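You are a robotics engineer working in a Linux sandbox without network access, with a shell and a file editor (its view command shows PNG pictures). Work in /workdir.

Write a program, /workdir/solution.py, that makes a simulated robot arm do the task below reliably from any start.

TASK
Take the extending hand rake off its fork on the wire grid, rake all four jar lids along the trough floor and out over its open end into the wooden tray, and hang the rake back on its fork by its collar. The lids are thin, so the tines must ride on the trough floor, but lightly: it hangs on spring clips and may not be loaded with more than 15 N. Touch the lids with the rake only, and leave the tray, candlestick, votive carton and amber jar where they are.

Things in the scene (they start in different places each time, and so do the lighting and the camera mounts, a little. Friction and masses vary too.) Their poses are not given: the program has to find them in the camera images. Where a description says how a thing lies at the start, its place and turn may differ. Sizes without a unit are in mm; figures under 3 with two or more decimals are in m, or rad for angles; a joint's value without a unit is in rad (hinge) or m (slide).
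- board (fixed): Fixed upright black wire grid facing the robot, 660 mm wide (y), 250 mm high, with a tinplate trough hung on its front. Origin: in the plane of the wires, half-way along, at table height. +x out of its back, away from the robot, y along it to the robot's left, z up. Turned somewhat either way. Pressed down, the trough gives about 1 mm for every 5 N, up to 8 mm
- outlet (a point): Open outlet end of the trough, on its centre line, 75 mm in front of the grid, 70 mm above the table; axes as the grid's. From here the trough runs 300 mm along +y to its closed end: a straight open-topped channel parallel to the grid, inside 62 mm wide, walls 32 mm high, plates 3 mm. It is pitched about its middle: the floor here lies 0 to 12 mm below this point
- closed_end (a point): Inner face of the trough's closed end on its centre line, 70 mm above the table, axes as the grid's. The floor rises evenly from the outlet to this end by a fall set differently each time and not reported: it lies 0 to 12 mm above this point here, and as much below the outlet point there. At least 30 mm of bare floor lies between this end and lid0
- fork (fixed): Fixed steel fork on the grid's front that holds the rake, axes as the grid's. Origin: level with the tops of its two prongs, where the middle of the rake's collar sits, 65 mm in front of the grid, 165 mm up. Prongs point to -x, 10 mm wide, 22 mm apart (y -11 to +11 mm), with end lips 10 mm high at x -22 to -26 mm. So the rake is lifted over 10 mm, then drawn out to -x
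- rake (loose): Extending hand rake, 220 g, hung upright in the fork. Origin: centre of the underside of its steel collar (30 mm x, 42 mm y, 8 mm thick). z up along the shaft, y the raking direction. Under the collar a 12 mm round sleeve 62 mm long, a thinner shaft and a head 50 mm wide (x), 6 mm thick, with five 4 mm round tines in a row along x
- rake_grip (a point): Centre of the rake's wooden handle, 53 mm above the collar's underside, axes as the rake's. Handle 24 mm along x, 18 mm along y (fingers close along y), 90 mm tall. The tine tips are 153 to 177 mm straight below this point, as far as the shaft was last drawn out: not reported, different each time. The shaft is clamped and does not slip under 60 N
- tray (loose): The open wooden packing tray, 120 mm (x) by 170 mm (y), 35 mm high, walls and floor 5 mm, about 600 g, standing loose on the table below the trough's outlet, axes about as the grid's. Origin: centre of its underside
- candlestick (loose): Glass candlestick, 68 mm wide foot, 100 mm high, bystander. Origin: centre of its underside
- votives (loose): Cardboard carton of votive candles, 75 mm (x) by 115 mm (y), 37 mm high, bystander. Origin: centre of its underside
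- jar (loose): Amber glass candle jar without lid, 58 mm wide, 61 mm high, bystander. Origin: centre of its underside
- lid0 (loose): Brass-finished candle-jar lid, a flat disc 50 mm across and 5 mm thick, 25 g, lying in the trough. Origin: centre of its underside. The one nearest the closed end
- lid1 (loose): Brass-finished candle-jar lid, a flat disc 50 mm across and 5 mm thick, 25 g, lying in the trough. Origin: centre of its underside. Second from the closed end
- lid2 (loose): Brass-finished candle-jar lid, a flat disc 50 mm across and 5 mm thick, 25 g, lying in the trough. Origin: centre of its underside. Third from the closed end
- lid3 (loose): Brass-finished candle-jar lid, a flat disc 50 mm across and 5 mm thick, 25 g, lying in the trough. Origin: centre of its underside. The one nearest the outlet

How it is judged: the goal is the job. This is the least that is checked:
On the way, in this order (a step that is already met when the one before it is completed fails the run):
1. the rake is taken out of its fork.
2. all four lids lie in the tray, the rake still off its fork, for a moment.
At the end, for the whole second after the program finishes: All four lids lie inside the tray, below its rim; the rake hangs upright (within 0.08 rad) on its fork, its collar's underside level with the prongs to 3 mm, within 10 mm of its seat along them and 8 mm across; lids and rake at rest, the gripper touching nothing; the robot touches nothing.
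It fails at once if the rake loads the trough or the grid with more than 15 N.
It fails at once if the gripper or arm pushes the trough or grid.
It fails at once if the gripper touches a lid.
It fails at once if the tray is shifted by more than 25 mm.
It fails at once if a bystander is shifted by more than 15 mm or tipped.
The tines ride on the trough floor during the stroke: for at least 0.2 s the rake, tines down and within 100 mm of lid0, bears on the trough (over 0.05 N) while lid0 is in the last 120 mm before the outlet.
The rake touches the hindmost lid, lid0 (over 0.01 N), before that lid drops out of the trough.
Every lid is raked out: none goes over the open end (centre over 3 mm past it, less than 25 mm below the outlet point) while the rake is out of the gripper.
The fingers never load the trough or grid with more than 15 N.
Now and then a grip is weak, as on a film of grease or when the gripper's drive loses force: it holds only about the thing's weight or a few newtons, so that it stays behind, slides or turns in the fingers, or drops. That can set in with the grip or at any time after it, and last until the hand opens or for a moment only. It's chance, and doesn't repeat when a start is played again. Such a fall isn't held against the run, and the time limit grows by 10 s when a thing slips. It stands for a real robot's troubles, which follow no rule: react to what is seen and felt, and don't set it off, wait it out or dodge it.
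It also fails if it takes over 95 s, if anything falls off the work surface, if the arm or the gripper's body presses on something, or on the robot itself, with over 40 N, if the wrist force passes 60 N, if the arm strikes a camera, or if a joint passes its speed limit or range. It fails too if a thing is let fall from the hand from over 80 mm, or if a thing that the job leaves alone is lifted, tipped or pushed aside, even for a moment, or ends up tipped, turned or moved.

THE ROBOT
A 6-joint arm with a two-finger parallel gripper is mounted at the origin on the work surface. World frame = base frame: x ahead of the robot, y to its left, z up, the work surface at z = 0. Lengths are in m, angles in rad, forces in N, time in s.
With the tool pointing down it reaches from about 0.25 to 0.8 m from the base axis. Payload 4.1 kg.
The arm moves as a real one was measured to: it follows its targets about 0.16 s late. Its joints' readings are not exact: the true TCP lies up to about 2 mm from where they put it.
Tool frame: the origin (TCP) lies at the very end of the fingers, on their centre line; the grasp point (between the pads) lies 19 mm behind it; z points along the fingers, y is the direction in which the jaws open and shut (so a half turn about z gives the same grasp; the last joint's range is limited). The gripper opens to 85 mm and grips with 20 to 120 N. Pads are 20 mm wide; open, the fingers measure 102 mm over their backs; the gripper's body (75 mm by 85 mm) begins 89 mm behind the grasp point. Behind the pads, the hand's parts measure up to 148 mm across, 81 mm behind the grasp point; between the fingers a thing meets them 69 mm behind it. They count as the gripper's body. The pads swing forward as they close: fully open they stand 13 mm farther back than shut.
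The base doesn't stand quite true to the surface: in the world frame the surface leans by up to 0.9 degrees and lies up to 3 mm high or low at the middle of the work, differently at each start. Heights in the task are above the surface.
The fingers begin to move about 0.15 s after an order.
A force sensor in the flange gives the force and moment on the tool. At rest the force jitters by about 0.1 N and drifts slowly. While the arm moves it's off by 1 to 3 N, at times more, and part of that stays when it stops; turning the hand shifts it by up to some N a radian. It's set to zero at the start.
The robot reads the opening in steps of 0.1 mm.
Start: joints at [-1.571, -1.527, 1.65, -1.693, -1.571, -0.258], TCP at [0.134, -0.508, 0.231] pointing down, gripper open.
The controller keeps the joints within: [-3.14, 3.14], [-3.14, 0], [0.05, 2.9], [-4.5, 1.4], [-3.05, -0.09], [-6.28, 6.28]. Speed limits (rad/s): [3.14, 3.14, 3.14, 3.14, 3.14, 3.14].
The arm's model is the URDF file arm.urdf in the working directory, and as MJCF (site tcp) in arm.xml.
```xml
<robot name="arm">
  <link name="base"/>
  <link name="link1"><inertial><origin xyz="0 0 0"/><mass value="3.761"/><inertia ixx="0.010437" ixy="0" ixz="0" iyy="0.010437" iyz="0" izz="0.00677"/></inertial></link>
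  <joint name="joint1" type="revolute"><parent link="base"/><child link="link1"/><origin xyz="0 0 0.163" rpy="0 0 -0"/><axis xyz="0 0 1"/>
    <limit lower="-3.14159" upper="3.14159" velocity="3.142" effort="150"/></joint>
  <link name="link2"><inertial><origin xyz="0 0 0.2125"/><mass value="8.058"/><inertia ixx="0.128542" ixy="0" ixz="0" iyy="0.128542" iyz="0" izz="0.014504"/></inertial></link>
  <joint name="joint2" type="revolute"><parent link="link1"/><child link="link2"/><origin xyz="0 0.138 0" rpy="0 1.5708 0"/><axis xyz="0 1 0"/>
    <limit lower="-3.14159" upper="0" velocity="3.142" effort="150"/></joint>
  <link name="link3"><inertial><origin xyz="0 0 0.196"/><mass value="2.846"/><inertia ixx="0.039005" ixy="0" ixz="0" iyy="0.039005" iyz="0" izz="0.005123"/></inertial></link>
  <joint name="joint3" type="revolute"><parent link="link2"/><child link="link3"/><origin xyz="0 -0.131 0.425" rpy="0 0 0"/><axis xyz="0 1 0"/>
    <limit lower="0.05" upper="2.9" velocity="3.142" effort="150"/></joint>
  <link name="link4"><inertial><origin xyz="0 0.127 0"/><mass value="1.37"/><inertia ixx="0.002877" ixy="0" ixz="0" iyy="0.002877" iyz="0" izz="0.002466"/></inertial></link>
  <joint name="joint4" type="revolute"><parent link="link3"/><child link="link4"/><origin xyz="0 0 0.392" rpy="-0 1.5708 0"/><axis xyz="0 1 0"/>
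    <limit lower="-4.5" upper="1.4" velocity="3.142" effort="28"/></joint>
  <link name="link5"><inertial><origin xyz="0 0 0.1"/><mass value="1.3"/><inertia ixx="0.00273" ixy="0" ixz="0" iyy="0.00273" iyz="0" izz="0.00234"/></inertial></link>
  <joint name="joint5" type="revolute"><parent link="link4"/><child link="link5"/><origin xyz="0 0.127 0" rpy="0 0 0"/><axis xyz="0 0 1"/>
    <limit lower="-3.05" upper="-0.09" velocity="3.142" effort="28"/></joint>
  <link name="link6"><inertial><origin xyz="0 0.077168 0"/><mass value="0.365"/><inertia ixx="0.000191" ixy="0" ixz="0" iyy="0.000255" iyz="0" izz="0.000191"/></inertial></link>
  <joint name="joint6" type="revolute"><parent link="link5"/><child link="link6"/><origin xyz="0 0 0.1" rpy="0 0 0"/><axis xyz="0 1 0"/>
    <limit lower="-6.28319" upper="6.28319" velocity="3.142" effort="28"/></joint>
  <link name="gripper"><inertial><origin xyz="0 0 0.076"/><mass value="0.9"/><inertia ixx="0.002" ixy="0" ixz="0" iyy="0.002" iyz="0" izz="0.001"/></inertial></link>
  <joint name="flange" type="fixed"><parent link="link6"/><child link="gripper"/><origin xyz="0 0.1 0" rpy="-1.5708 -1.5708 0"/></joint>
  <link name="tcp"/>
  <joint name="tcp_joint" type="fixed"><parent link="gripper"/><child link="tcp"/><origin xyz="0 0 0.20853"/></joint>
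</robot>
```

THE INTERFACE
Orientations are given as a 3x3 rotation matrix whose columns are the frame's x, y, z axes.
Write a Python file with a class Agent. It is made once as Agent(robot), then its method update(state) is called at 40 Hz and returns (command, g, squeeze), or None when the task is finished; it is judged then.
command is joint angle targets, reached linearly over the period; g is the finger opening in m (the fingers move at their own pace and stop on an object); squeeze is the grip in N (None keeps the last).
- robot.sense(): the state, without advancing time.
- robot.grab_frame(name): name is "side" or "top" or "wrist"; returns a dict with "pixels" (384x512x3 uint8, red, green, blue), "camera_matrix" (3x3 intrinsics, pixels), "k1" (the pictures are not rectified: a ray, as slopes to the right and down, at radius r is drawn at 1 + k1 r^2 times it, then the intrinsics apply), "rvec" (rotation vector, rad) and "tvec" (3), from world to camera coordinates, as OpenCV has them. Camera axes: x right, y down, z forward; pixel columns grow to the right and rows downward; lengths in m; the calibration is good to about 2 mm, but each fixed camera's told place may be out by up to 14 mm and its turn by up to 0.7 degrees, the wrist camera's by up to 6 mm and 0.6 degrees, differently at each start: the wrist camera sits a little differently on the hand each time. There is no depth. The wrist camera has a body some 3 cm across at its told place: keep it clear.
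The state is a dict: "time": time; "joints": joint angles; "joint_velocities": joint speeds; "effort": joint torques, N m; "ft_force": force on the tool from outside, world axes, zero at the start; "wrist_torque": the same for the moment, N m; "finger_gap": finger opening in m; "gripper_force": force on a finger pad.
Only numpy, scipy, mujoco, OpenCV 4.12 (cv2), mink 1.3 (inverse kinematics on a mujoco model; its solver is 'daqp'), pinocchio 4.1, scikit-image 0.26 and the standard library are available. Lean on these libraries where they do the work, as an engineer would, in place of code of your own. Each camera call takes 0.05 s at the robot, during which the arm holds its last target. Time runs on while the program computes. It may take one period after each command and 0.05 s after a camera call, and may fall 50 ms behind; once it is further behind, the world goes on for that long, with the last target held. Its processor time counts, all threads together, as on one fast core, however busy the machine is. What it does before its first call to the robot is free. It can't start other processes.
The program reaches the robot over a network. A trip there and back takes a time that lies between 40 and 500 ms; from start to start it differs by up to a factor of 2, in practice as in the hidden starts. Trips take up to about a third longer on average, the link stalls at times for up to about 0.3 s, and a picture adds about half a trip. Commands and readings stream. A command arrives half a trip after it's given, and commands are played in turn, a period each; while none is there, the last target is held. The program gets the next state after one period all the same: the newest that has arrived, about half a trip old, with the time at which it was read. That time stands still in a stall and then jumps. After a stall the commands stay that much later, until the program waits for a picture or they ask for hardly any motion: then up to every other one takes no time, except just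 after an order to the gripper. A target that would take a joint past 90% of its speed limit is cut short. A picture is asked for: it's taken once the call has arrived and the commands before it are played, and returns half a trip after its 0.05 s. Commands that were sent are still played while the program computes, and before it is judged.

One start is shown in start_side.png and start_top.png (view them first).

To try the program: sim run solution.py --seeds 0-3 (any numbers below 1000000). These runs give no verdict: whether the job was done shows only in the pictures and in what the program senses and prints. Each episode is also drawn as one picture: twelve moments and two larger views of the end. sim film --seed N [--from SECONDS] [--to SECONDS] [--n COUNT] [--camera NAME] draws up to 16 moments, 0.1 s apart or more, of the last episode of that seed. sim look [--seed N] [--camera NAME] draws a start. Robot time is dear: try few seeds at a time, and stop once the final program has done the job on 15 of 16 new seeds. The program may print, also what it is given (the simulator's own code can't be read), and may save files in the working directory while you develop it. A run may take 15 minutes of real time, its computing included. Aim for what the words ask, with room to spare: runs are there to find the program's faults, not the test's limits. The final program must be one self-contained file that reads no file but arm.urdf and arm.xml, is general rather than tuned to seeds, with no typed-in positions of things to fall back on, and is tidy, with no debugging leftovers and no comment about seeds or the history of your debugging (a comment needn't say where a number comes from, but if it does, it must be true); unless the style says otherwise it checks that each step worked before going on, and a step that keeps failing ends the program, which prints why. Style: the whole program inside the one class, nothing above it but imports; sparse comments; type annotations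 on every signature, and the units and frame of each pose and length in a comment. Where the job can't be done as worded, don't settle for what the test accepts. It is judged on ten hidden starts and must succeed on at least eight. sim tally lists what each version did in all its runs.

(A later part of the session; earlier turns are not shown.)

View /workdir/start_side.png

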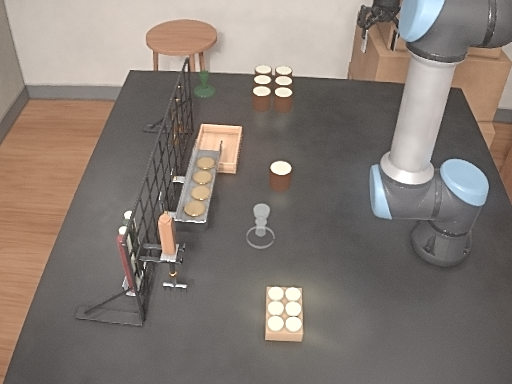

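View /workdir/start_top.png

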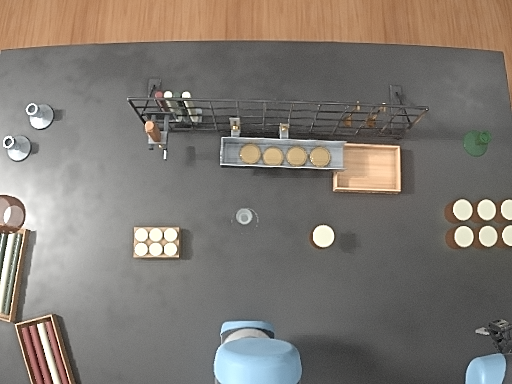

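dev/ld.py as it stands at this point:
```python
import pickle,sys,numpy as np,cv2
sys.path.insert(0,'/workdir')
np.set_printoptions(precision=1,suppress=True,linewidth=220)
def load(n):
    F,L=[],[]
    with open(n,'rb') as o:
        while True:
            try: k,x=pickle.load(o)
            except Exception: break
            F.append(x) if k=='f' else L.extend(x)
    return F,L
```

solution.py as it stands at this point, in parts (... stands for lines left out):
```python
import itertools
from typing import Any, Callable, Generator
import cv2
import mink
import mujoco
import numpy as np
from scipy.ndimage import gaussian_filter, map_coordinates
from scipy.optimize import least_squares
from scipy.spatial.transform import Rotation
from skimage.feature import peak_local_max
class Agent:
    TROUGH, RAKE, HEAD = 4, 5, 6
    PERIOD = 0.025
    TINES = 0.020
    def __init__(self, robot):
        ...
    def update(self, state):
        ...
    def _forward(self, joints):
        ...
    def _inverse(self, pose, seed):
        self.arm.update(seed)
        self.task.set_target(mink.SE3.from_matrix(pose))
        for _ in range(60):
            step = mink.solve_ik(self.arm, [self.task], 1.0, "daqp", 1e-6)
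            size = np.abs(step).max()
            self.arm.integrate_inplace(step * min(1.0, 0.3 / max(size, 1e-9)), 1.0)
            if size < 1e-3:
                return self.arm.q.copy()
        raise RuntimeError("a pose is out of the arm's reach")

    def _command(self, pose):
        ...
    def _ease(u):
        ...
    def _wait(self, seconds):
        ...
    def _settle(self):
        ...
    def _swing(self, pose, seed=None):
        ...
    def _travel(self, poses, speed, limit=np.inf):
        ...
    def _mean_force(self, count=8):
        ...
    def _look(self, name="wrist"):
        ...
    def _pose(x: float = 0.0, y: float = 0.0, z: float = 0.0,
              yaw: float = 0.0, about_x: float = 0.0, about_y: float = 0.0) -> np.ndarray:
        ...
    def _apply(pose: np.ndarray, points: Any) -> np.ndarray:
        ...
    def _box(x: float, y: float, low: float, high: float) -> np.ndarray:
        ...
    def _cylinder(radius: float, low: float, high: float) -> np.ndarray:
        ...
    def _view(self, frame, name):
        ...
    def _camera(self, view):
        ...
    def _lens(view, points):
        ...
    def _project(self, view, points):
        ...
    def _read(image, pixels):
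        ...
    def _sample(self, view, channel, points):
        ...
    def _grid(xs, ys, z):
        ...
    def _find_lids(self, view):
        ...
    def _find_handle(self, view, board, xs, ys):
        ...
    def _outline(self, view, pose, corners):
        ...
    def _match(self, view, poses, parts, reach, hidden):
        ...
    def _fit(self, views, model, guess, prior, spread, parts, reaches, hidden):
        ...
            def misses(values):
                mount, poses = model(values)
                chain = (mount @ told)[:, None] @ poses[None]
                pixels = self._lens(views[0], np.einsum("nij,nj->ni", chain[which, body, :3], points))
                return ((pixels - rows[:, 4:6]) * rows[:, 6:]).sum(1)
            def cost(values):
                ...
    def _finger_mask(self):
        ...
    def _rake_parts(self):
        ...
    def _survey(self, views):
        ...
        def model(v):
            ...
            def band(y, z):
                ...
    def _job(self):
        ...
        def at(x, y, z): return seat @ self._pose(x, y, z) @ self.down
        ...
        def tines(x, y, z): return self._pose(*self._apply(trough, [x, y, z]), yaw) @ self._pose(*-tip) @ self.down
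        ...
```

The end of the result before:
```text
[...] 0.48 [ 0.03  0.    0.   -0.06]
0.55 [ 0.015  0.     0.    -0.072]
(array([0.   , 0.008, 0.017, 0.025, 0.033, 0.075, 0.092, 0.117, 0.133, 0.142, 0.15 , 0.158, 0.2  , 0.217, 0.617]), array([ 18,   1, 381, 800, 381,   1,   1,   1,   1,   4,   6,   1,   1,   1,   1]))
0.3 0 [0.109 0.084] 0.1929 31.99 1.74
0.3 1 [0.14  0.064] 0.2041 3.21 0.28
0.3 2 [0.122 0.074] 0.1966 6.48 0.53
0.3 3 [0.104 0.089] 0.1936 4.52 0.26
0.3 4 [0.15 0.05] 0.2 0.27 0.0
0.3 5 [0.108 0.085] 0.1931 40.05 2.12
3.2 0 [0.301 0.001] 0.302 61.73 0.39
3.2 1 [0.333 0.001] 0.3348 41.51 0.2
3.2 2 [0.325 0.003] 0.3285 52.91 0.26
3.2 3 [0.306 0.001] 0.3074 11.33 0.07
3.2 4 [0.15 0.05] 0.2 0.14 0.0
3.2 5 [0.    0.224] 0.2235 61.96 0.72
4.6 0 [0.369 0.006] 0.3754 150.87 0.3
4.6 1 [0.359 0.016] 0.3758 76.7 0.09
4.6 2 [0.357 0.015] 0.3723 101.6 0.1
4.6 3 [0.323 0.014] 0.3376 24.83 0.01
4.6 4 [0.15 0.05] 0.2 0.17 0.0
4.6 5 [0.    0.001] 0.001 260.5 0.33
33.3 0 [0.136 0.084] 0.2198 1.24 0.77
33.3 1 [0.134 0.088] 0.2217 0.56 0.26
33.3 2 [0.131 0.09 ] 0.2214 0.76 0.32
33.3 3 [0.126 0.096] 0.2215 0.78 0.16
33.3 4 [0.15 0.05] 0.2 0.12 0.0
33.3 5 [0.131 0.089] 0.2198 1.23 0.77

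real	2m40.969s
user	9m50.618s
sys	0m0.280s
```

```bash
cd /workdir; cp solution.py dev/v1.py; cat > solution.py <<'E'
import itertools
from typing import Any, Callable, Generator, Optional, Sequence

import cv2
import mink
import mujoco
import numpy as np
from scipy.ndimage import gaussian_filter, map_coordinates
from scipy.optimize import least_squares
from scipy.spatial.transform import Rotation
from skimage.feature import peak_local_max


class Agent:
    """Takes the rake off its fork, rakes the lids into the tray and hangs the rake up again.

    Lengths are in m, angles in rad, forces in N and times in s. A pose is a 4x4 matrix from the
    named frame to the world frame, unless a comment says otherwise. The trough frame lies at the
    middle of the floor, y up the slope to the closed end, x towards the grid. The rake frame lies
    at the centre of the collar's underside, z up the shaft.
    """

    Steps = Generator[None, None, Any]
    View = dict[str, Any]
    Part = tuple[int, np.ndarray, str]  # body, corners (m, body frame), cue ("" only hides)

    PERIOD = 0.025  # s
    TROUGH, RAKE, HEAD, HAND = 4, 5, 6, 7  # bodies in a fit; 0 to 3 are the lids
    END = 0.150  # m, trough frame: +y to the closed end, -y to the outlet
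    LID_RADIUS, LID_HEIGHT = 0.025, 0.005  # m
    TINES = 0.019  # m, from the top of the head down to the tine tips
    GRIP_HEIGHT = 0.031  # m, rake frame: z of the TCP
    HOVER = 0.095  # m, rake frame: rise of the open hand that clears the handle
    UNHOOK = (-0.060, 0.017)  # m, rake frame on the fork: way out (x) and lift (z)
    CARRY = 0.075  # m, trough frame: z of the tine tips in transit
    STIFFNESS = 5000.0  # N/m, of the trough's clips
    LOAD = 5.0  # N, on the floor during the stroke
    STROKE_SPEED = 0.38  # m/s; slower, the lids tip over the edge and may stay standing on end
    SQUEEZE = 80.0  # N
    TRIES = 4
    CUES = {  # channel, filter across the outline from inside to outside, least response
        "brass": ("brass", (1, 1, 0, -1, -1), 0.10),
        "wood": ("wood", (1, 1, 0, -1, -1), 0.15),
        "bright": ("grey", (1, 1, 0, -1, -1), 0.20),
        "edge": ("grey", (1, 1, 0, -1, -1), 0.20),
        "ridge": ("blue", (-1, -1, 0, 1, 2, 1, 0, -1, -1), 0.20),
    }

    def __init__(self, robot: Any) -> None:
        self.robot = robot
        self.arm = mink.Configuration(mujoco.MjModel.from_xml_path("arm.xml"))
        self.task = mink.FrameTask("tcp", "site", position_cost=1.0, orientation_cost=1.0)
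        self.state: dict[str, Any] = {}
        self.joints = np.zeros(6)  # rad, commanded
        self.hand = np.eye(4)  # commanded TCP pose
        self.opening, self.squeeze = 0.085, 20.0  # m, N
        self.down = self._pose(about_y=np.pi)  # tool down, camera on the side away from the grid
        self.grip = self._pose(z=self.GRIP_HEIGHT) @ self.down  # TCP in the rake frame, as intended
        self.held = np.linalg.inv(self.grip)  # rake in the tool frame, as last seen
        self.mount = np.eye(4)  # from the wrist camera's told frame to its true frame
        self.eye = np.eye(4)  # from the tool frame to the wrist camera's told frame
        self.trough = np.eye(4)
        self.seat = np.eye(4)  # the rake hanging on its fork
        self.lids = np.zeros(4)  # m, trough frame: y of the lids, hindmost first
        self.length = 0.0  # m, rake frame: from the collar down to the tine tips
        self.slipped = False
        self.script = self._job()

    def update(self, state: dict[str, Any]) -> Optional[tuple[np.ndarray, float, float]]:
        self.state = state
        try:
            next(self.script)
        except StopIteration:
            return None
        except RuntimeError as error:
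            print(f"Stopped at {state['time']:.1f} s: {error}.")
            return None
        return self.joints, self.opening, self.squeeze

    # The job

    def _job(self) -> Steps:
        self.joints = np.array(self.state["joints"])
        yield from self._survey()
        yield from self._take_rake(self.seat)
        yield from self._rake_lids()
        yield from self._hang_rake()
        print("Done: the trough is empty and the rake hangs on its fork.")

    def _survey(self) -> Steps:
        """Finds the trough roughly from the top camera, then closely from five wrist views."""
        top = self._look("top")
        lids, yaw = self._find_lids(top)
        rough = self._pose(*lids.mean(0)[:2], 0, yaw)  # on the table under the middle of the lids
        handle = self._find_handle(top, rough, np.arange(-0.04, 0.06, 0.002))
        fork = self._apply(np.linalg.inv(rough), handle)[1]
        # TCP in that frame (m, rad), above the grid; the turned views reveal the camera's mounting.
        stations = [(0, 0.035, 0.31, np.pi / 2), (0, fork - 0.04, 0.31, np.pi / 2),
                    (0, -0.08, 0.30, 0), (-0.01, fork - 0.15, 0.30, 0), (-0.02, fork, 0.31, 0)]
        seed = self.joints + (np.pi / 2, 0, 0, 0, 0, np.pi / 2)
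        views = []
        for station in stations:
            yield from self._swing(rough @ self._pose(*station) @ self.down, seed)
            seed = self.joints
            views.append(self._look("wrist"))
        self.eye = views[-1]["told"] @ self.hand
        self._fit_scene(views)

    def _take_rake(self, rake: np.ndarray) -> Steps:
        """Grips the rake, which hangs at the given pose, and lifts it over the fork's lips."""
        for _ in range(self.TRIES):
            self.opening = 0.05
            yield from self._travel([rake @ self._pose(z=self.HOVER) @ self.grip], 0.2)
            yield from self._travel([rake @ self.grip], 0.1, "the hand met something over the fork")
            yield from self._close()
            if self._see_in_hand():
                self.slipped = False
                yield from self._carry([self._off_fork(0, 0, self.UNHOOK[1])], 0.05)
                yield from self._wait(0.2)
                if self._see_in_hand() and not self.slipped:
                    return
                print("The rake did not come along; gripping it again.")
                if self.state["finger_gap"] > 0.01:
                    yield from self._lower_onto_fork()
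            rake = yield from self._let_go()
        raise RuntimeError("the rake keeps slipping when it is lifted")

    def _rake_lids(self) -> Steps:
        # Tines come down on bare floor, or on the last lid if that lies close to the outlet.
        bare = self.lids[3] - self.LID_RADIUS + self.END
        front, rise = (bare / 2 - self.END, 0.0) if bare > 0.018 else (self.lids[3], self.LID_HEIGHT)
        out, lift = self.UNHOOK
        yield from self._carry([self._off_fork(out, 0, lift), *self._route(front)], 0.25)
        hindmost, fall = self.lids[0], None
        for _ in range(self.TRIES):
            start = (hindmost + self.LID_RADIUS + self.END) / 2
            if fall is None:
                front_floor = (yield from self._feel_floor(front, rise)) - rise
                yield from self._carry([self._tines(front, 0.03), self._tines(start, 0.03)], 0.25)
                if self._check_grip():
                    yield from self._feel_floor(start, 0.0)
                    yield from self._carry([self._tines(start, 0.03), self._tines(front, 0.03)], 0.25)
                    continue
                floor = yield from self._feel_floor(start, front_floor)
                fall = (floor - front_floor) / (start - front)
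            else:
                yield from self._carry([self._tines(start, self.CARRY)], 0.25)
                floor = yield from self._feel_floor(start, 0.0)
            print('floor', front_floor*1000, floor*1000, fall*1000)
            yield from self._stroke(start, floor, fall)
            hindmost = self._lid_in_trough(self._look("wrist"))
            if hindmost is None:
                return
            print("A lid is still in the trough; raking again.")
        raise RuntimeError("the lids could not be raked out")

    def _feel_floor(self, y: float, expected: float) -> Steps:
        """Sets the tines down at y and returns the z at which they just touch (m, trough frame)."""
        for _ in range(self.TRIES):
            self._check_grip()
            z = expected + (0.008 if self.slipped else 0.006)
            yield from self._carry([self._tines(y, z)], 0.08)
            if self._check_grip():
                continue
            rest = yield from self._mean_force()
            recent = [0.0] * 3
            while np.mean(recent) < 2.0 and z > expected - 0.012:
                stamp = self.state["time"]
                yield
                if self.state["time"] > stamp:
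                    z -= 0.003 * self.PERIOD
                    self._command(self._tines(y, z) @ np.linalg.inv(self.held))
                    recent = recent[1:] + [self.state["ft_force"][2] - rest[2]]
            yield from self._settle()
            load = ((yield from self._mean_force()) - rest)[2]
            print('touch', self.state['time'], z*1000, load)
            self._check_grip()
            if load > 1.0 and not self.slipped:
                return z + load / self.STIFFNESS
            if load > 1.0:
                yield from self._regrip(self._tines(y, z))
        raise RuntimeError("the tines did not find the trough's floor")

    def _regrip(self, rake: np.ndarray) -> Steps:
        """Renews the grip while the rake stands on its tines at the given pose."""
        print("The rake slipped; renewing the grip.")
        yield from self._open(0.028)
        yield from self._travel([rake @ self.grip], 0.06)
        yield from self._close()
        self._check_grip()
        self.slipped = False

    def _stroke(self, start: float, floor: float, fall: float) -> Steps:
        """One brisk stroke along the felt floor line: z = floor + fall (y - start), trough frame."""
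        unhold = np.linalg.inv(self.held)
        depth = floor - self.LOAD / self.STIFFNESS
        yield from self._carry([self._tines(start, depth)], 0.01)
        y, speed, finish = start, 0.0, -self.END - 0.055
        while y > finish:
            speed = min(self.STROKE_SPEED, speed + 1.2 * self.PERIOD, np.sqrt(3.0 * (y - finish)) + 0.01)
            y -= speed * self.PERIOD
            self._command(self._tines(y, depth + fall * (y - start)) @ unhold)
            self.trace = (y, depth + fall * (y - start))
            yield
        yield from self._carry([self._tines(y, self.CARRY), self._tines(-0.11, self.CARRY)], 0.2)

    def _hang_rake(self) -> Steps:
        out, lift = self.UNHOOK
        self._check_grip()
        yield from self._carry(self._route(-0.11)[-2::-1], 0.25)
        for _ in range(self.TRIES):
            for _ in range(self.TRIES):
                self._check_grip()
                yield from self._carry([self._off_fork(out, 0, lift)], 0.15)
                if not self._check_grip():
                    break
            yield from self._carry([self._off_fork(0, 0, lift)], 0.06, "the rake caught on the fork")
            self._check_grip()
            yield from self._lower_onto_fork()
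            rake = yield from self._let_go()
            error = np.linalg.inv(self.seat) @ rake
            print('hung', error[:3,3]*1000, error[:2,2]*1000)
            if np.all(np.abs(error[:3, 3]) < (0.006, 0.006, 0.003)) and error[2, 2] > np.cos(0.05):
                return
            print("The rake does not sit right; hanging it again.")
            yield from self._take_rake(rake)
        raise RuntimeError("the rake does not settle on its fork")

    def _lower_onto_fork(self) -> Steps:
        yield from self._carry([self._off_fork(0, 0, 0.001)], 0.03)

    def _let_go(self) -> Steps:
        """Opens the hand, rises clear and returns the pose of the rake on the fork."""
        yield from self._open(0.05)
        yield from self._travel([self.seat @ self._pose(z=self.HOVER) @ self.grip], 0.15)
        rake = self._fit_rake(self._look("wrist"), self.seat, (0.005, 0.005, 0.005, 0.05, 0.03, 0.03), self._open_mask())
        if rake is None:
            raise RuntimeError("the rake is not on its fork")
        return rake

    def _check_grip(self) -> bool:
        """Whether the rake has moved in the hand since the last look."""
        before = self.held
        if not self._see_in_hand():
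            raise RuntimeError("the rake fell out of the hand")
        return self.held is not before

    # Rake poses

    def _off_fork(self, x: float, y: float, z: float) -> np.ndarray:
        """The rake displaced from its seat (m, rake frame)."""
        return self.seat @ self._pose(x, y, z)

    def _tines(self, y: float, z: float) -> np.ndarray:
        """The upright rake with its tine tips over the centre line at y, z (m, trough frame)."""
        rake = self.seat.copy()
        rake[:3, 3] = self._apply(self.trough, (0, y, z)) + self.length * rake[:3, 2]
        return rake

    def _route(self, y: float) -> list[np.ndarray]:
        """Rake poses from high in front of the fork to over the trough at y (m, trough frame)."""
        entry = self._tines(self.END - 0.02, self.CARRY)
        _, along, up = self._apply(np.linalg.inv(self.seat), entry[:3, 3])
        return [self._off_fork(self.UNHOOK[0], 0, up), self._off_fork(self.UNHOOK[0], along, up), self._tines(y, self.CARRY)]

    # Motion

    def _forward(self, joints: np.ndarray) -> np.ndarray:
        self.arm.update(joints)
        return self.arm.get_transform_frame_to_world("tcp", "site").as_matrix()

    def _inverse(self, pose: np.ndarray, seed: np.ndarray) -> np.ndarray:
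        self.arm.update(seed)
        self.task.set_target(mink.SE3.from_matrix(pose))
        for _ in range(60):
            step = mink.solve_ik(self.arm, [self.task], 1.0, "daqp", damping=1e-6)
            size = np.abs(step).max()
            self.arm.integrate_inplace(step * 0.3 / max(size, 0.3), 1.0)
            if size < 1e-3:
                return self.arm.q.copy()
        raise RuntimeError("a pose is out of the arm's reach")

    def _command(self, pose: np.ndarray) -> None:
        self.joints, self.hand = self._inverse(pose, self.joints), pose

    @staticmethod
    def _ease(share: Any) -> Any:
        share = np.clip(share, 0, 1)
        return share ** 3 * (10 - 15 * share + 6 * share ** 2)

    def _wait(self, seconds: float) -> Steps:
        for _ in range(round(seconds / self.PERIOD)):
            yield

    def _settle(self) -> Steps:
        for _ in range(80):
            yield
            if np.abs(self.state["joints"] - self.joints).max() < 3e-4:
                return

    def _swing(self, pose: np.ndarray, seed: np.ndarray) -> Steps:
        start, goal = self.joints, self._inverse(pose, seed)
        count = round(max(0.9, 0.95 * np.abs(goal - start).max()) / self.PERIOD)
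        for i in range(1, count + 1):
            self.joints = start + (goal - start) * self._ease(i / count)
            yield
        self.hand = pose
        yield from self._settle()

    def _travel(self, poses: list[np.ndarray], speed: float, on_contact: str = "") -> Steps:
        """Moves the TCP through the poses in straight lines with rounded corners (speed in m/s)."""
        chain = [self.hand, *poses]
        moves = np.array([np.r_[b[:3, 3] - a[:3, 3], Rotation.from_matrix(b[:3, :3] @ a[:3, :3].T).as_rotvec()]
                          for a, b in zip(chain, chain[1:])])
        spans = 0.3 + np.maximum(np.linalg.norm(moves[:, :3], axis=1) / speed, np.linalg.norm(moves[:, 3:], axis=1))
        starts = np.r_[0, np.cumsum(spans[:-1] - 0.3 * np.minimum(spans[:-1], spans[1:]))]
        rest = self.state["ft_force"]
        for time in np.arange(1, (starts[-1] + spans[-1]) / self.PERIOD + 1) * self.PERIOD:
            done = self._ease((time - starts) / spans) @ moves
            pose = chain[0].copy()
            pose[:3, 3] += done[:3]
            pose[:3, :3] = Rotation.from_rotvec(done[3:]).as_matrix() @ pose[:3, :3]
            self._command(pose)
            yield
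            if on_contact and np.linalg.norm(self.state["ft_force"] - rest) > 8.0:
                raise RuntimeError(on_contact)
        yield from self._settle()

    def _carry(self, poses: list[np.ndarray], speed: float, on_contact: str = "") -> Steps:
        yield from self._travel([pose @ np.linalg.inv(self.held) for pose in poses], speed, on_contact)

    def _close(self) -> Steps:
        """Closes slowly: the pads swing forward and would knock the rake onto its support."""
        self.squeeze = 20.0
        for self.opening in np.linspace(0.025, 0.015, 24):
            yield
        yield from self._wait(0.15)
        self.opening = 0.0
        for self.squeeze in np.linspace(20.0, self.SQUEEZE, 10):
            yield
        yield from self._wait(0.3)
        self.held = np.linalg.inv(self.grip)

    def _open(self, width: float) -> Steps:
        for self.opening in np.linspace(0.015, 0.022, 12):
            yield
        self.opening = width
        for _ in range(80):
            yield
            if self.state["finger_gap"] > width - 0.003:
                return
        raise RuntimeError("the fingers do not open")

    def _mean_force(self) -> Steps:
        readings = []
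        for _ in range(6):
            yield
            readings.append(self.state["ft_force"])
        return np.mean(readings, axis=0)

    # Geometry

    @staticmethod
    def _pose(x: float = 0.0, y: float = 0.0, z: float = 0.0,
              yaw: float = 0.0, about_x: float = 0.0, about_y: float = 0.0) -> np.ndarray:
        pose = np.eye(4)
        pose[:3, :3] = Rotation.from_euler("ZXY", [yaw, about_x, about_y]).as_matrix()
        pose[:3, 3] = x, y, z
        return pose

    @staticmethod
    def _apply(pose: np.ndarray, points: Any) -> np.ndarray:
        return np.asarray(points) @ pose[:3, :3].T + pose[:3, 3]

    @staticmethod
    def _box(half_x: float, half_y: float, low: float, high: float) -> np.ndarray:
        return np.array(list(itertools.product((-half_x, half_x), (-half_y, half_y), (low, high))))

    @staticmethod
    def _cylinder(radius: float, low: float, high: float) -> np.ndarray:
        turns = np.linspace(0, 2 * np.pi, 32, endpoint=False)
        return np.array([(radius * np.cos(a), radius * np.sin(a), z) for z in (low, high) for a in turns])

    @staticmethod
    def _grid(xs: np.ndarray, ys: np.ndarray, z: float) -> np.ndarray:
        return np.stack(np.broadcast_arrays(xs[:, None], ys[None, :], z), -1)

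    def _rake_parts(self) -> list[Part]:
        """Handle, collar, sleeve and brass clamp (m, rake frame)."""
        handle = np.vstack([self._box(0.012, 0.0075, 0.008, 0.097), self._box(0.0105, 0.009, 0.008, 0.097),
                            self._cylinder(0.009, 0.098, 0.106)])
        return [(self.RAKE, handle, "wood"),
                (self.RAKE, self._box(0.015, 0.021, 0.0079, 0.008), "edge"),
                (self.RAKE, self._box(0.015, 0.021, 0.0, 0.008), ""),
                (self.RAKE, self._cylinder(0.006, -0.055, 0.0), ""),
                (self.RAKE, self._cylinder(0.0076, -0.065, -0.055), "brass")]

    # Pictures

    def _look(self, name: str) -> View:
        return self._view(self.robot.grab_frame(name), name)

    @staticmethod
    def _view(frame: dict[str, Any], name: str) -> View:
        told = np.eye(4)  # from the world frame to the camera's
        told[:3, :3] = Rotation.from_rotvec(np.ravel(frame["rvec"])).as_matrix()
        told[:3, 3] = np.ravel(frame["tvec"])
        red, green, blue = np.moveaxis(frame["pixels"].astype(np.float32), -1, 0)
        level = (red + green + blue) / 3 + 20
        return {"told": told, "wrist": name == "wrist", "k1": frame["k1"], "matrix": np.array(frame["camera_matrix"]),
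                "grey": np.log(level), "blue": np.log(blue + 20),
                "brass": np.clip((green - blue) / level, -0.05, 0.25),
                "wood": np.clip((red - blue) / level, -0.05, 0.4)}

    def _camera(self, view: View) -> np.ndarray:
        return self.mount @ view["told"] if view["wrist"] else view["told"]

    @staticmethod
    def _lens(view: View, points: np.ndarray) -> np.ndarray:
        """Pixels of points (m, camera frame)."""
        slope = points[..., :2] / np.maximum(points[..., 2:], 1e-3)
        slope = slope * (1 + view["k1"] * np.minimum((slope ** 2).sum(-1, keepdims=True), 1.2))
        return slope * np.diag(view["matrix"])[:2] + view["matrix"][:2, 2]

    def _project(self, view: View, points: np.ndarray) -> np.ndarray:
        return self._lens(view, self._apply(self._camera(view), points))

    @staticmethod
    def _read(image: np.ndarray, pixels: np.ndarray) -> np.ndarray:
        return map_coordinates(image, [pixels[..., 1], pixels[..., 0]], order=1, mode="nearest")

    def _sample(self, view: View, channel: str, points: np.ndarray) -> np.ndarray:
        return self._read(view[channel], self._project(view, points))

    @staticmethod
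    def _open_mask() -> np.ndarray:
        """The wrist picture's border and the pixels that the open fingers may cover."""
        hidden = np.ones((384, 512), np.float32)
        hidden[4:228, 4:-4] = 0
        hidden[228:350, 205:305] = 0
        return hidden

    def _find_lids(self, view: View) -> tuple[np.ndarray, float]:
        """The best row of four brass discs: centres (m, world frame, hindmost first) and its yaw."""
        step = 0.002
        points = self._grid(np.arange(0.25, 0.85, step), np.arange(-0.5, 0.5, step), 0.075)
        radius = np.hypot(*np.mgrid[-16:17, -16:17]) * step
        disc, ring = radius < 0.022, (radius > 0.026) & (radius < 0.031)
        score = cv2.filter2D(self._sample(view, "brass", points), -1, disc / disc.sum() - ring / ring.sum())
        peaks = peak_local_max(score, min_distance=12, num_peaks=14, threshold_abs=0.04)
        best, found = 0.0, None
        for row in itertools.combinations(peaks[np.argsort(-peaks[:, 1])], 4):
            index = tuple(np.transpose(row))
            x, y, _ = points[index].T
            if np.diff(y).max() > -0.043 or np.diff(y).min() < -0.08:
                continue
            line = np.polyfit(y, x, 1)
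            straight = abs(line[0]) < 0.45 and np.abs(np.polyval(line, y) - x).max() < 0.012
            if straight and score[index].sum() > best:
                best, found = score[index].sum(), (points[index], -np.arctan(line[0]))
        if found is None:
            raise RuntimeError("no row of four lids is in sight")
        return found

    def _find_handle(self, view: View, board: np.ndarray, xs: np.ndarray) -> np.ndarray:
        """The rake's origin (m, world frame), sought at xs in the frame under the trough's middle."""
        ys = np.arange(0.17, 0.38, 0.002)
        score = gaussian_filter(np.mean([self._sample(view, "wood", self._apply(board, self._grid(xs, ys, z)))
                                         for z in (0.19, 0.21, 0.23, 0.25)], axis=0), 3)
        if score.max() < 0.1:
            raise RuntimeError("the rake's handle is not in sight")
        i, j = np.unravel_index(score.argmax(), score.shape)
        return self._apply(board, (xs[i], ys[j], 0.165))

    def _find_rim(self, views: list[View], trough: np.ndarray) -> np.ndarray:
        """Shifts and turns a rough trough pose until its rim lies on bright ridges."""
        xs, ys = np.arange(-60, 61) * 0.001, np.arange(-200, 201) * 0.001
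        plan = np.zeros((len(xs), len(ys)), np.float32)
        for view in views:
            pixels = self._project(view, self._apply(trough, self._grid(xs, ys, 0.032)))
            light = self._read(view["blue"], pixels)
            plan += np.clip(light - gaussian_filter(light, 2.5), -0.1, 0.2) * (self._read(self._open_mask(), pixels) == 0)
        rim = [(-0.034, -0.15, 0), (-0.034, 0.1515, 0), (0.034, 0.1515, 0), (0.034, -0.15, 0)]
        fits = []
        for turn in np.linspace(-0.09, 0.09, 19):
            stencil = np.zeros((97, 321), np.float32)
            corners = self._apply(self._pose(yaw=turn), rim)[:, 1::-1] * 1000 + (160, 48)
            cv2.polylines(stencil, [corners.round().astype(np.int32)], False, 1)
            _, score, _, (j, i) = cv2.minMaxLoc(cv2.matchTemplate(plan, stencil, cv2.TM_CCORR))
            fits.append((score, xs[i + 48], ys[j + 160], 0, turn))
        return trough @ self._pose(*max(fits)[1:])

    def _find_head(self, views: list[View], rake: np.ndarray) -> float:
        """How far the head's bright top lies under the collar (m), from the views from the side."""
        drops = np.arange(0.099, 0.126, 0.0005) - self.TINES
        xs = np.r_[np.linspace(-0.022, -0.008, 8), np.linspace(0.008, 0.022, 8)]
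        bands = [(-0.0015, 0, 2), (0.0015, 0, 1), (-0.003, -0.003, -2), (0.006, 0, -1)]  # y, z, weight
        score = np.zeros(len(drops))
        for view in views:
            if np.linalg.inv(self._camera(view) @ rake)[1, 3] < -0.09:
                for y, z, weight in bands:
                    points = np.stack(np.broadcast_arrays(xs, y, z - drops[:, None]), -1)
                    score += weight * self._sample(view, "grey", self._apply(rake, points)).mean(1)
        return drops[score.argmax()]

    def _lid_in_trough(self, view: View) -> Optional[float]:
        """The y (m, trough frame) of the hindmost lid left in the trough, if there is one."""
        ys = np.arange(0.005 - self.END, self.END, 0.002)
        points = self._apply(self.trough, self._grid(np.linspace(-0.015, 0.015, 7), ys, self.LID_HEIGHT))
        brass = (self._sample(view, "brass", points) > 0.12).mean(0) > 0.6
        runs = np.flatnonzero(np.convolve(brass, np.ones(9), "valid") == 9)
        return ys[runs[-1] + 8] - self.LID_RADIUS if len(runs) else None

    # Fitting outlines

    def _outline(self, view: View, pose: np.ndarray, corners: np.ndarray) -> tuple[np.ndarray, np.ndarray, np.ndarray]:
        """A convex part's silhouette: points (m, body frame), outward normals and hull (pixels)."""
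        pixels = self._project(view, self._apply(pose, corners))
        hull = cv2.convexHull(pixels.astype(np.float32), returnPoints=False).ravel()
        first, second = (hull, np.roll(hull, -1)) if len(corners) > 2 else (hull[:1], hull[1:])
        edges = pixels[second] - pixels[first]
        lengths = np.linalg.norm(edges, axis=1) + 1e-9
        counts = np.clip(lengths / 4, 1, 60).astype(int)
        edge = np.repeat(np.arange(len(counts)), counts)
        share = np.concatenate([(np.arange(count) + 0.5) / count for count in counts])[:, None]
        points = corners[first[edge]] * (1 - share) + corners[second[edge]] * share
        return points, (edges[:, ::-1] * (1, -1) / lengths[:, None])[edge], pixels[hull]

    def _match(self, view: View, poses: np.ndarray, parts: list[Part], reach: float, hidden: np.ndarray) -> np.ndarray:
        """Rows of body, point, matching pixel and normal. Each part hides those after it."""
        hidden = hidden.copy()
        offsets = np.arange(-reach - 2, reach + 2.25, 0.5)
        rows = []
        for body, corners, cue in parts:
            points, normals, hull = self._outline(view, poses[body], corners)
            if cue:
                channel, kernel, least = self.CUES[cue]
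                pixels = self._project(view, self._apply(poses[body], points))
                profile = self._read(view[channel], pixels[:, None] + offsets[:, None] * normals[:, None])
                response = cv2.filter2D(profile, -1, np.array([kernel], float))[:, 3:-3]
                response = np.abs(response) if cue == "edge" else response
                best = response[:, 1:-1].argmax(1) + 1
                before, peak, after = (response[np.arange(len(best)), best + i] for i in (-1, 0, 1))
                shift = offsets[best + 3] + 0.25 * (before - after) / np.minimum(before - 2 * peak + after, -1e-6)
                keep = (peak > least) & (peak >= np.maximum(before, after)) & (self._read(hidden, pixels) == 0)
                rows.append(np.c_[np.full(len(best), body), points, pixels + shift[:, None] * normals, normals][keep])
            if len(corners) > 2:
                cv2.fillConvexPoly(hidden, np.clip(hull, -2000, 2000).round().astype(np.int32), 1)
        return np.vstack(rows)

    def _fit(self, views: list[View], model: Callable, values: np.ndarray, prior: np.ndarray, spread: np.ndarray,
             parts: list[Part], reaches: Sequence[float], hidden: np.ndarray) -> tuple[np.ndarray, np.ndarray]:
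        """Fits model(values) = (camera mount, body poses); also counts each body's matched points."""
        told = np.array([view["told"] for view in views])

        def misses(trial: np.ndarray) -> np.ndarray:
            mount, poses = model(trial)
            chain = ((mount @ told)[:, None] @ poses[None])[which, body, :3]
            pixels = self._lens(views[0], np.einsum("nij,nj->ni", chain[..., :3], rows[:, 1:4]) + chain[..., 3])
            return ((pixels - rows[:, 4:6]) * rows[:, 6:]).sum(1)

        def cost(trial: np.ndarray) -> np.ndarray:
            miss = misses(trial) / (0.15 * reach)
            return np.r_[0.5 * np.sign(miss) * np.sqrt(np.log1p(miss ** 2)), (trial - prior) / spread]

        for reach in reaches:
            self.mount, bodies = model(values)
            found = [self._match(view, bodies, parts, reach, hidden) for view in views]
            which = np.repeat(np.arange(len(views)), [len(matches) for matches in found])
            rows = np.vstack(found)
            body = rows[:, 0].astype(int)
            values = values + spread * least_squares(lambda step: cost(values + spread * step),
                                                     np.zeros(len(values)), max_nfev=6).x
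        self.mount, bodies = model(values)
        return values, np.bincount(body[np.abs(misses(values)) < 1.0], minlength=len(bodies))

    def _fit_scene(self, views: list[View]) -> None:
        """Fits the camera mount, the trough, the lids and the rake to all the views at once."""
        # Values: mount, trough pose, lid x and y (trough frame), rake pose, the head's drop under
        # the collar, and how much larger than told the lids and the rolled rim look.
        mount, trough, lids, rake, drop, swell = slice(0, 6), slice(6, 12), slice(12, 20), slice(20, 26), 26, 27

        def model(trial: np.ndarray) -> tuple[np.ndarray, np.ndarray]:
            floor, collar = self._pose(*trial[trough]), self._pose(*trial[rake])
            discs = np.tile(np.diag([trial[swell], trial[swell], 1, 1]), (4, 1, 1))
            discs[:, :2, 3] = trial[lids].reshape(4, 2)
            bodies = [*(floor @ discs), floor * (trial[swell + 1], 1, 1, 1), collar, collar @ self._pose(z=-trial[drop])]
            return self._pose(*trial[mount]), np.array(bodies)

        centres, yaw = self._find_lids(views[0])
        x, y, _ = centres.mean(0)
        local = self._apply(np.linalg.inv(self._pose(x, y, 0, yaw)), centres)[:, :2].ravel()
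        prior = np.r_[np.zeros(6), x, y, 0.07, yaw, 0.04, 0, local, np.zeros(7), 1.05, 1.04]
        spread = np.r_[0.003, 0.003, 0.003, 0.015, 0.005, 0.005, 0.02, 0.02, 0.003, 0.05, 0.04, 0.008,
                       [0.02] * 8, 0.02, 0.02, 0.005, 0.05, 0.01, 0.01, 0.01, 0.01, 0.005]
        hidden = self._open_mask()
        parts = [(i, self._cylinder(self.LID_RADIUS, 0.002, self.LID_HEIGHT), "brass") for i in range(4)]
        values, _ = self._fit(views, model, prior, prior, spread, parts, (12, 6, 3), hidden)

        centres = model(values)[1][:4, :3, 3]
        floor = self._find_rim(views, self._pose(*values[trough]))
        values[trough] = np.r_[floor[:3, 3], Rotation.from_matrix(floor[:3, :3]).as_euler("ZXY")]
        values[lids] = self._apply(np.linalg.inv(floor), centres)[:, :2].ravel()
        x, y, z, yaw = values[trough][:4]
        origin = self._find_handle(views[-1], self._pose(x, y, z - 0.07, yaw), np.array([0.01]))
        values[rake] = np.r_[origin, yaw, 0, 0]
        prior[trough], prior[lids], prior[rake] = (x, y, 0.07, yaw, 0.04, 0), values[lids], values[rake]
        rims = [((-0.0325, -0.145), (-0.0325, 0.145)), ((0.0325, -0.145), (0.0325, 0.145)), ((-0.03, 0.1515), (0.03, 0.1515))]
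        parts = ([(self.TROUGH, np.c_[ends, (0.032, 0.032)], "ridge") for ends in rims]
                 + [(self.TROUGH, self._box(0.002, self.END, 0, 0.033) + (side, 0, 0), "") for side in (-0.0325, 0.0325)]
                 + parts)
        values, _ = self._fit(views, model, values, prior, spread, self._rake_parts() + parts, (7, 4, 2.5), hidden)

        values[drop] = prior[drop] = self._find_head(views, self._pose(*values[rake]))
        parts = self._rake_parts() + [(self.HEAD, self._box(0.025, 0.003, -0.0001, 0), "bright")] + parts
        values, counts = self._fit(views, model, values, prior, spread, parts, (2.5, 2.5), hidden)
        print('scene', values * 1000, counts)
        if counts[:4].min() < 25 or counts[self.TROUGH] < 150 or counts[self.RAKE] < 60:
            raise RuntimeError("the trough, the lids and the rake could not be made out")
        self.trough = self._pose(*values[trough])
        self.seat = self._pose(*values[rake][:3], values[trough][3], *values[rake][4:])
        self.lids = values[lids][1::2]
        self.length = values[drop] + self.TINES

    def _fit_rake(self, view: View, guess: np.ndarray, spread: Sequence[float], hidden: np.ndarray) -> Optional[np.ndarray]:
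        """The rake's pose near the guess, or None; spread is in m and rad about the handle's grip."""
        pivot = self._pose(z=self.GRIP_HEIGHT + 0.019)
        before, after, mount = guess @ pivot, np.linalg.inv(pivot), self.mount

        def model(trial: np.ndarray) -> tuple[np.ndarray, np.ndarray]:
            return mount, np.tile(before @ self._pose(*trial) @ after, (self.RAKE + 1, 1, 1))

        values, counts = self._fit([view], model, np.zeros(6), np.zeros(6), np.array(spread), self._rake_parts(), (10, 5, 2.5), hidden)
        self.count = counts[self.RAKE]
        return model(values)[1][0] if counts[self.RAKE] > 30 else None

    def _see_in_hand(self) -> bool:
        """Whether the rake is in the hand; notes where, if it has moved."""
        view = {**self._look("wrist"), "told": self.eye}
        if not 0.012 < self.state["finger_gap"] < 0.03:
            return False
        hidden = np.zeros((384, 512), np.float32)
        hidden[355:] = hidden[228:, :222] = hidden[228:, 288:] = 1
        rake = self._fit_rake(view, self.held, (0.004, 0.001, 0.01, 0.01, 0.005, 0.05), hidden)
        if rake is None:
            return False
        marks = [(0, 0, 0.106), (0, 0, 0.008), (0, 0, -0.06)]
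        shift = self._project(view, self._apply(rake, marks)) - self._project(view, self._apply(self.held, marks))
        e = np.linalg.inv(self.held) @ rake
        print('  hand %.1f' % self.state['time'], e[:3, 3] * 1000, e[:2, 2] * 1000, shift.ravel(), self.count, self.state['gripper_force'])
        if np.abs(shift).max() > 3.0:
            self.held, self.slipped = rake, True
        return True
E
cat > dev/th.py <<'E'
from ld import *
from solution import Agent
for n in sys.argv[1:]:
    F,L=load(n); F=[f for f in F if f['name']=='wrist']
    a=Agent(None); vs=[a._view(f,'wrist') for f in F]; a._fit_scene(vs[:5]); a.eye=vs[4]['told']@a._forward(F[4]['q'])
    T=np.array([l[0]['time'] for l in L])
    for f,v in zip(F[5:],vs[5:]):
        a.state=L[np.searchsorted(T,f['t'])][0]; a._look=lambda n:v
        if a.state['finger_gap']<.03: a._see_in_hand()
        else: r=a._fit_rake(v,a.seat,(0.005, 0.005, 0.005, 0.05, 0.03, 0.03),a._open_mask()); print('fork',None if r is None else (np.linalg.inv(a.seat)@r)[:3,2:].T.ravel()*1000,a.count)
E
python3 dev/th.py data/run_214048877.pk data/run_214048886.pk
```

```text
scene [   2.8    5.2   -1.1  -27.2    1.6   -5.3  542.9   56.3   72.4 -121.3   67.3   -5.4   -2.8   84.3   -4.5   26.2    0.2  -36.1    4.   -93.5  587.4  324.9  167.6 -147.4    4.3    2.2   98.9 1052.  1039.9] [153 110 113  89 522 168  65]
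fork [  -7.5    2.8 1000.     0.3    0.2   -2.1] 86
  hand 12.3 [-0.9 -0.7  2.9] [-36.9  -0.2] [-2.3 -6.4 -1.1 -0.1 -0.8  2.5] 79 78.67118239402771
  hand 13.4 [ 0.  -0.  -0.3] [-0.2  0.1] [-0.1 -0.5 -0.1 -0.2 -0.1 -0.1] 83 78.23538780212402
  hand 16.9 [-0.1 -0.  -0.4] [2.8 0.2] [ 0.  -0.1 -0.  -0.3 -0.  -0.4] 83 78.20383429527283
  hand 18.5 [ 0.2  0.  -0.7] [ 2.6 -0.8] [-0.2 -0.1  0.  -0.1  0.1 -0.2] 81 78.20413112640381
  hand 31.7 [0.2 0.1 0.3] [-5.9 -0.1] [ 0.1 -0.6  0.1  0.4  0.1  0.7] 64 79.62880253791809
  hand 33.1 [ 0.5  0.1 -1.1] [ 1.  -2.3] [-0.2 -0.1  0.2  0.3  0.3  0.2] 73 79.11169767379761
  hand 37.4 [-0.5 -0.   0.5] [8.4 2. ] [ 0.5  1.8 -0.1 -0.4 -0.2 -1. ] 81 79.10972356796265
fork [  3.5   9.9 999.9  -0.5  -1.1  -0.9] 51
scene [  -3.8    3.3    1.4  -23.5    0.9    0.1  629.1  -70.    70.   102.2   21.9    5.    -4.2   83.3   -3.4   25.1    3.4  -32.7   -3.4  -96.9  615.   181.1  163.4  125.1   -4.3   15.8   87.1 1048.4 1034.3] [124  99 103  83 477 155  67]
fork [   7.9   -1.3 1000.     1.4   -0.2   -4.9] 96
  hand 12.2 [ 0.9 -0.7 -4.1] [15.5  2.5] [-0.2 -1.  -0.7 -0.8 -0.8 -1.4] 76 78.0190429023196
  hand 13.3 [ 0.7 -0.5 -4. ] [14.9  1. ] [-0.3 -1.2 -0.5 -1.  -0.6 -1.5] 77 77.69517424500577
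  hand 16.6 [ 0.5 -0.6 -2.6] [7.1 0.1] [-1.  -1.3 -0.7 -0.6 -0.6 -0.7] 73 77.7046979384454
  hand 18.1 [ 1.  -0.5 -4.8] [2.6 0.5] [-0.5 -4.6 -0.5 -1.1 -0.5 -0.6] 69 77.70644707219162
  hand 31.3 [-0.9  0.2  2.5] [ 4.9 -3.6] [-0.7  3.1  0.2  0.1  0.4 -0.5] 70 80.25241613388062
  hand 32.6 [ 0.8  0.  -3.2] [ 1.5 -2.8] [-0.2 -2.8  0.2 -0.5  0.3 -0.2] 70 79.63478565216064
  hand 36.8 [ 0.9  0.  -3.4] [20.7  4.9] [ 2.1  1.3  0.3 -0.4 -0.2 -1.5] 75 79.64012145996094
fork [ 10.9  -1.9 999.9   0.6  -0.9  -5.6] 63
```

```bash
cd /workdir; cat > dev/ov.py <<'E'
from ld import *
from solution import Agent
rows=[]
for n in sys.argv[1:]:
    F,L=load(n); F=[f for f in F if f['name']=='wrist']
    a=Agent(None); vs=[a._view(f,'wrist') for f in F]; a._fit_scene(vs[:5]); a.eye=vs[4]['told']@a._forward(F[4]['q'])
    ims=[]
    for k in (6,8,10,12):
        v={**vs[k],'told':a.eye}; im=cv2.resize(F[k]['pixels'][160:365,205:305,::-1],None,fx=4,fy=4,interpolation=cv2.INTER_CUBIC)
        if k!=8:
          for b,cn,cue in a._rake_parts():
            if cue:
                p,_,_=a._outline(v,a.held,cn)
                for u in a._project(v,a._apply(a.held,p)): cv2.circle(im,tuple(((u-(205,160)+.5)*4-.5).round().astype(int).tolist()),1,(0,255,0),-1)
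        ims.append(im)
    rows.append(np.hstack(ims))
cv2.imwrite('/workdir/data/v0.png',np.vstack(rows))
E
python3 dev/ov.py data/run_214048877.pk data/run_214048886.pk
```

View /workdir/data/v0.png

```text
scene [   2.8    5.2   -1.1  -27.2    1.6   -5.3  542.9   56.3   72.4 -121.3   67.3   -5.4   -2.8   84.3   -4.5   26.2    0.2  -36.1    4.   -93.5  587.4  324.9  167.6 -147.4    4.3    2.2   98.9 1052.  1039.9] [153 110 113  89 522 168  65]
scene [  -3.8    3.3    1.4  -23.5    0.9    0.1  629.1  -70.    70.   102.2   21.9    5.    -4.2   83.3   -3.4   25.1    3.4  -32.7   -3.4  -96.9  615.   181.1  163.4  125.1   -4.3   15.8   87.1 1048.4 1034.3] [124  99 103  83 477 155  67]
```

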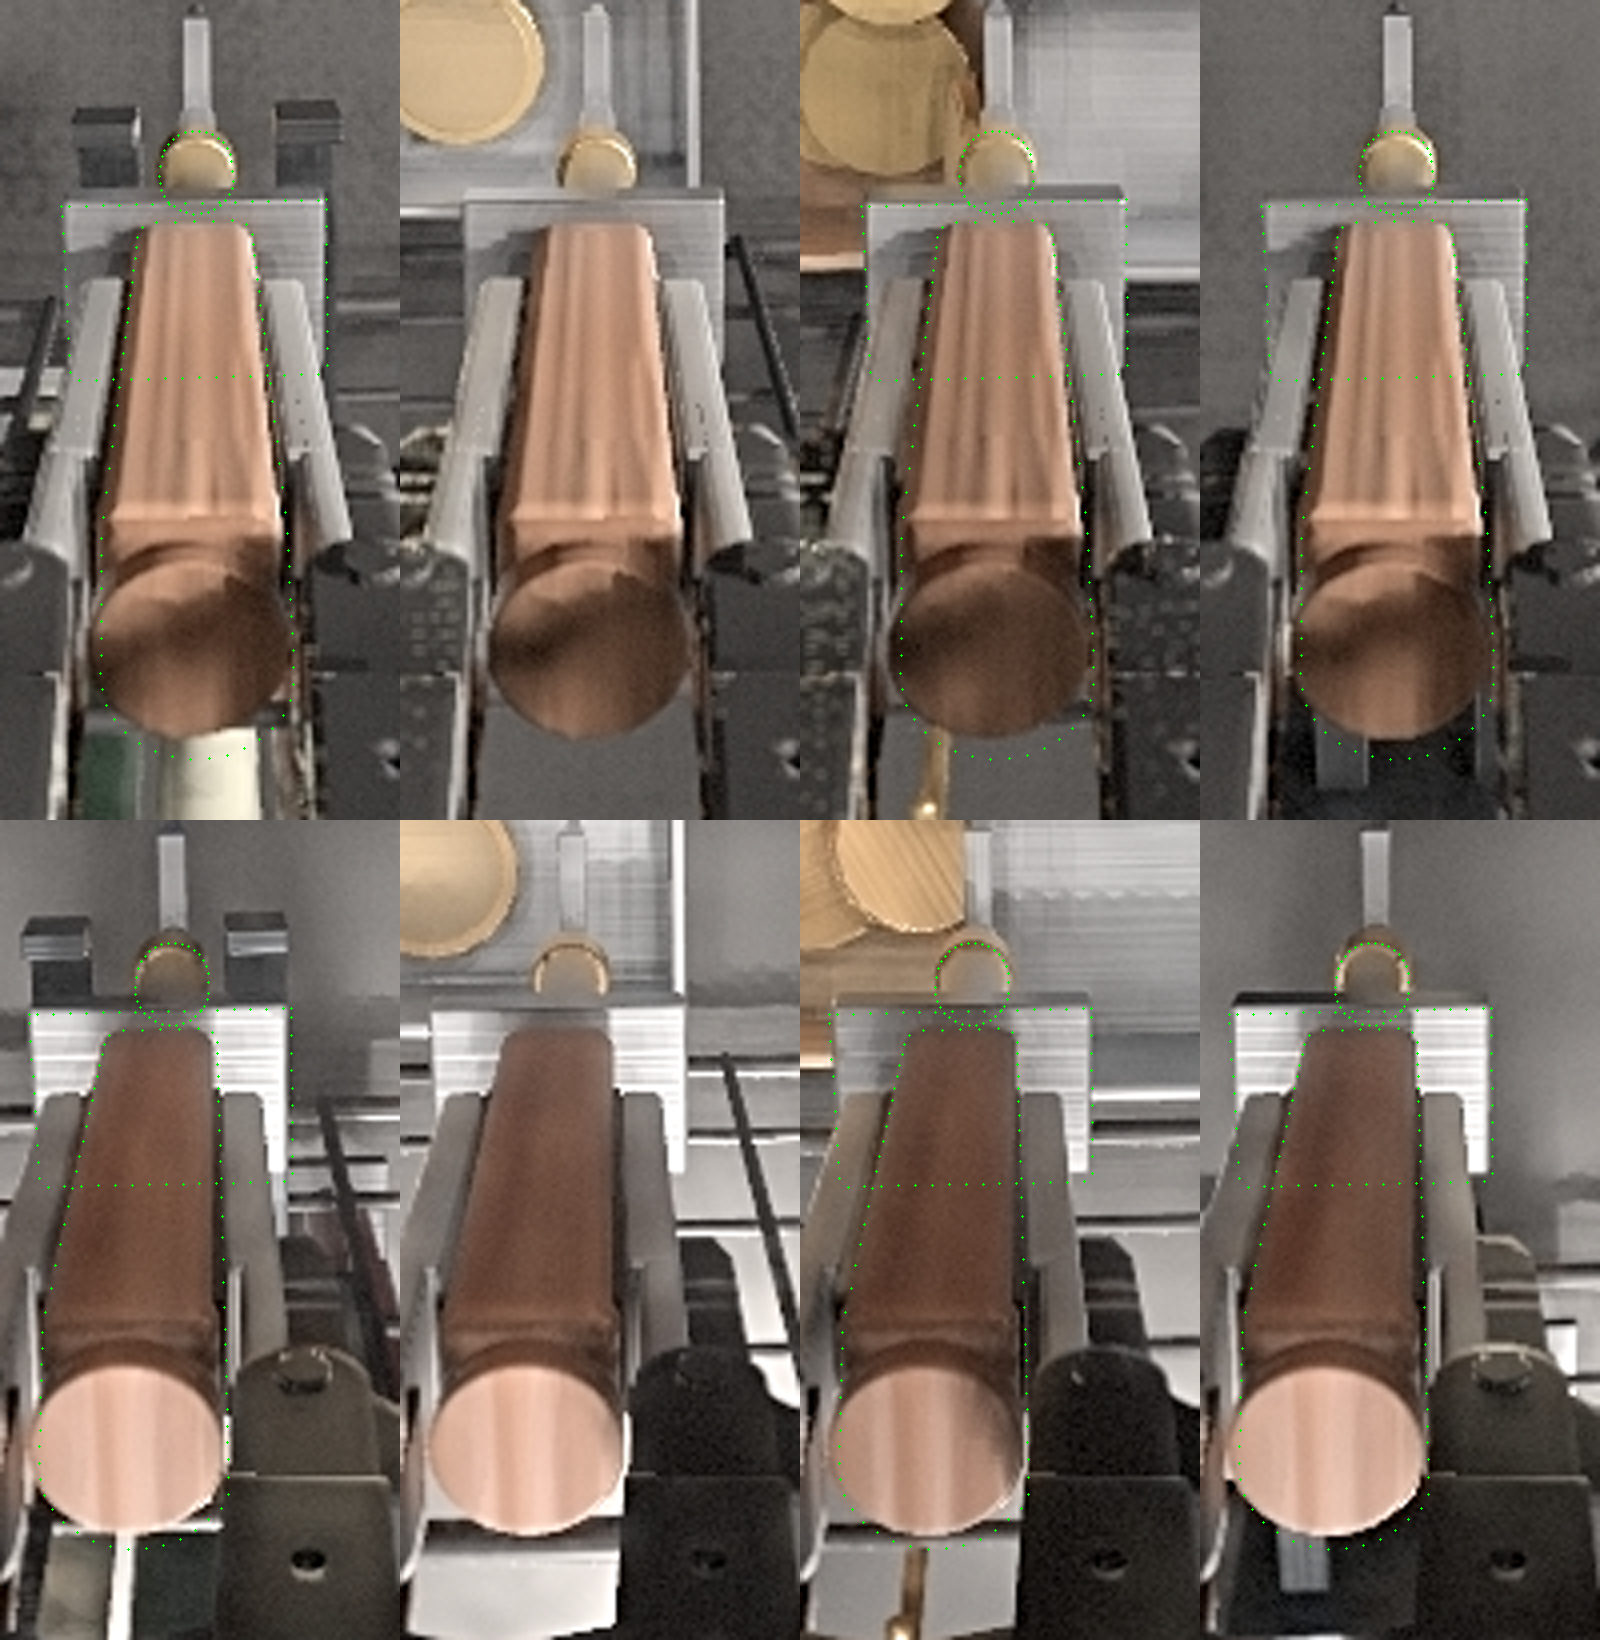

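```bash
cd /workdir; cat > dev/geo.py <<'E'
from ld import *
from solution import Agent
from scipy.optimize import least_squares
import io,contextlib
G0=np.array([.103,.0093,.097,.012,.009,-.066,-.057,.0076])
def parts(a,g):
    h=np.vstack([a._box(g[3],g[4]-.0015,.008,g[2]),a._box(g[3]-.0015,g[4],.008,g[2]),a._cylinder(g[1],g[0]-.001,g[0])])
    return [(5,h,'wood'),(5,a._box(.015,.021,.0079,.008),'edge'),(5,a._box(.015,.021,0,.008),''),(5,a._cylinder(.006,-.055,0),''),(5,a._cylinder(g[7],g[5],g[6]),'brass')]
for n in sys.argv[1:]:
    F,L=load(n); F=[f for f in F if f['name']=='wrist']
    a=Agent(None); vs=[a._view(f,'wrist') for f in F]; g=G0.copy(); a._rake_parts=lambda:parts(a,g)
    with contextlib.redirect_stdout(io.StringIO()): a._fit_scene(vs[:5])
    vs=vs[:6]; x=np.zeros(6); hid=a._open_mask(); 
    for it in range(4):
        R=a.seat@a._pose(*x); rows=[a._match(v,np.tile(R,(6,1,1)),parts(a,g),4 if it<2 else 2.5,hid) for v in vs]; g1=g.copy()
        def res(p):
            R=a.seat@a._pose(*p[:6]); d=p[6:]-g1; out=[]
            for v,r in zip(vs,rows):
                P=r[:,1:4].copy(); cap=P[:,2]>g1[0]-.0015; cl=P[:,2]<-.04; h=(P[:,2]>.0081)&~cap|((P[:,2]>.007)&(np.abs(P[:,0])<.0125)&(np.abs(P[:,1])<.0095)&~cap)
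                P[cap,2]+=d[0]; P[cap,:2]*=1+d[1]/g1[1]; P[h,0]*=1+d[3]/g1[3]; P[h,1]*=1+d[4]/g1[4]; P[h&(P[:,2]>g1[2]-1e-4),2]+=d[2]
                u=(P[cl,2]-g1[5])/(g1[6]-g1[5]); P[cl,2]+=d[5]*(1-u)+d[6]*u; P[cl,:2]*=1+d[7]/g1[7]
                out.append(((a._project(v,a._apply(R,P))-r[:,4:6])*r[:,6:]).sum(1))
            m=np.concatenate(out)/.4; res.m=m*.4
            return np.r_[np.sign(m)*np.sqrt(np.log1p(m*m)),(p[6:]-G0)/.003,p[:6]/[.002,.002,.002,.03,.005,.005]]
        p=least_squares(res,np.r_[x,g],x_scale=.001).x; x=p[:6]; g=p[6:]
    print(x*1000,g*1000,np.median(np.abs(res.m)))
E
python3 dev/geo.py data/run_214048877.pk data/run_214048886.pk
```

```text
[  0.1  -0.2  -1.3 -16.3  -3.1   2.5] [101.7  10.6  99.1  11.5   8.2 -64.  -56.2   7.5] 0.3806575217441757
[ 0.2 -0.3 -1.7 24.2  4.9 -1.8] [106.1   9.5  99.9  11.    8.7 -63.3 -57.    7.9] 0.37873165395881925
```

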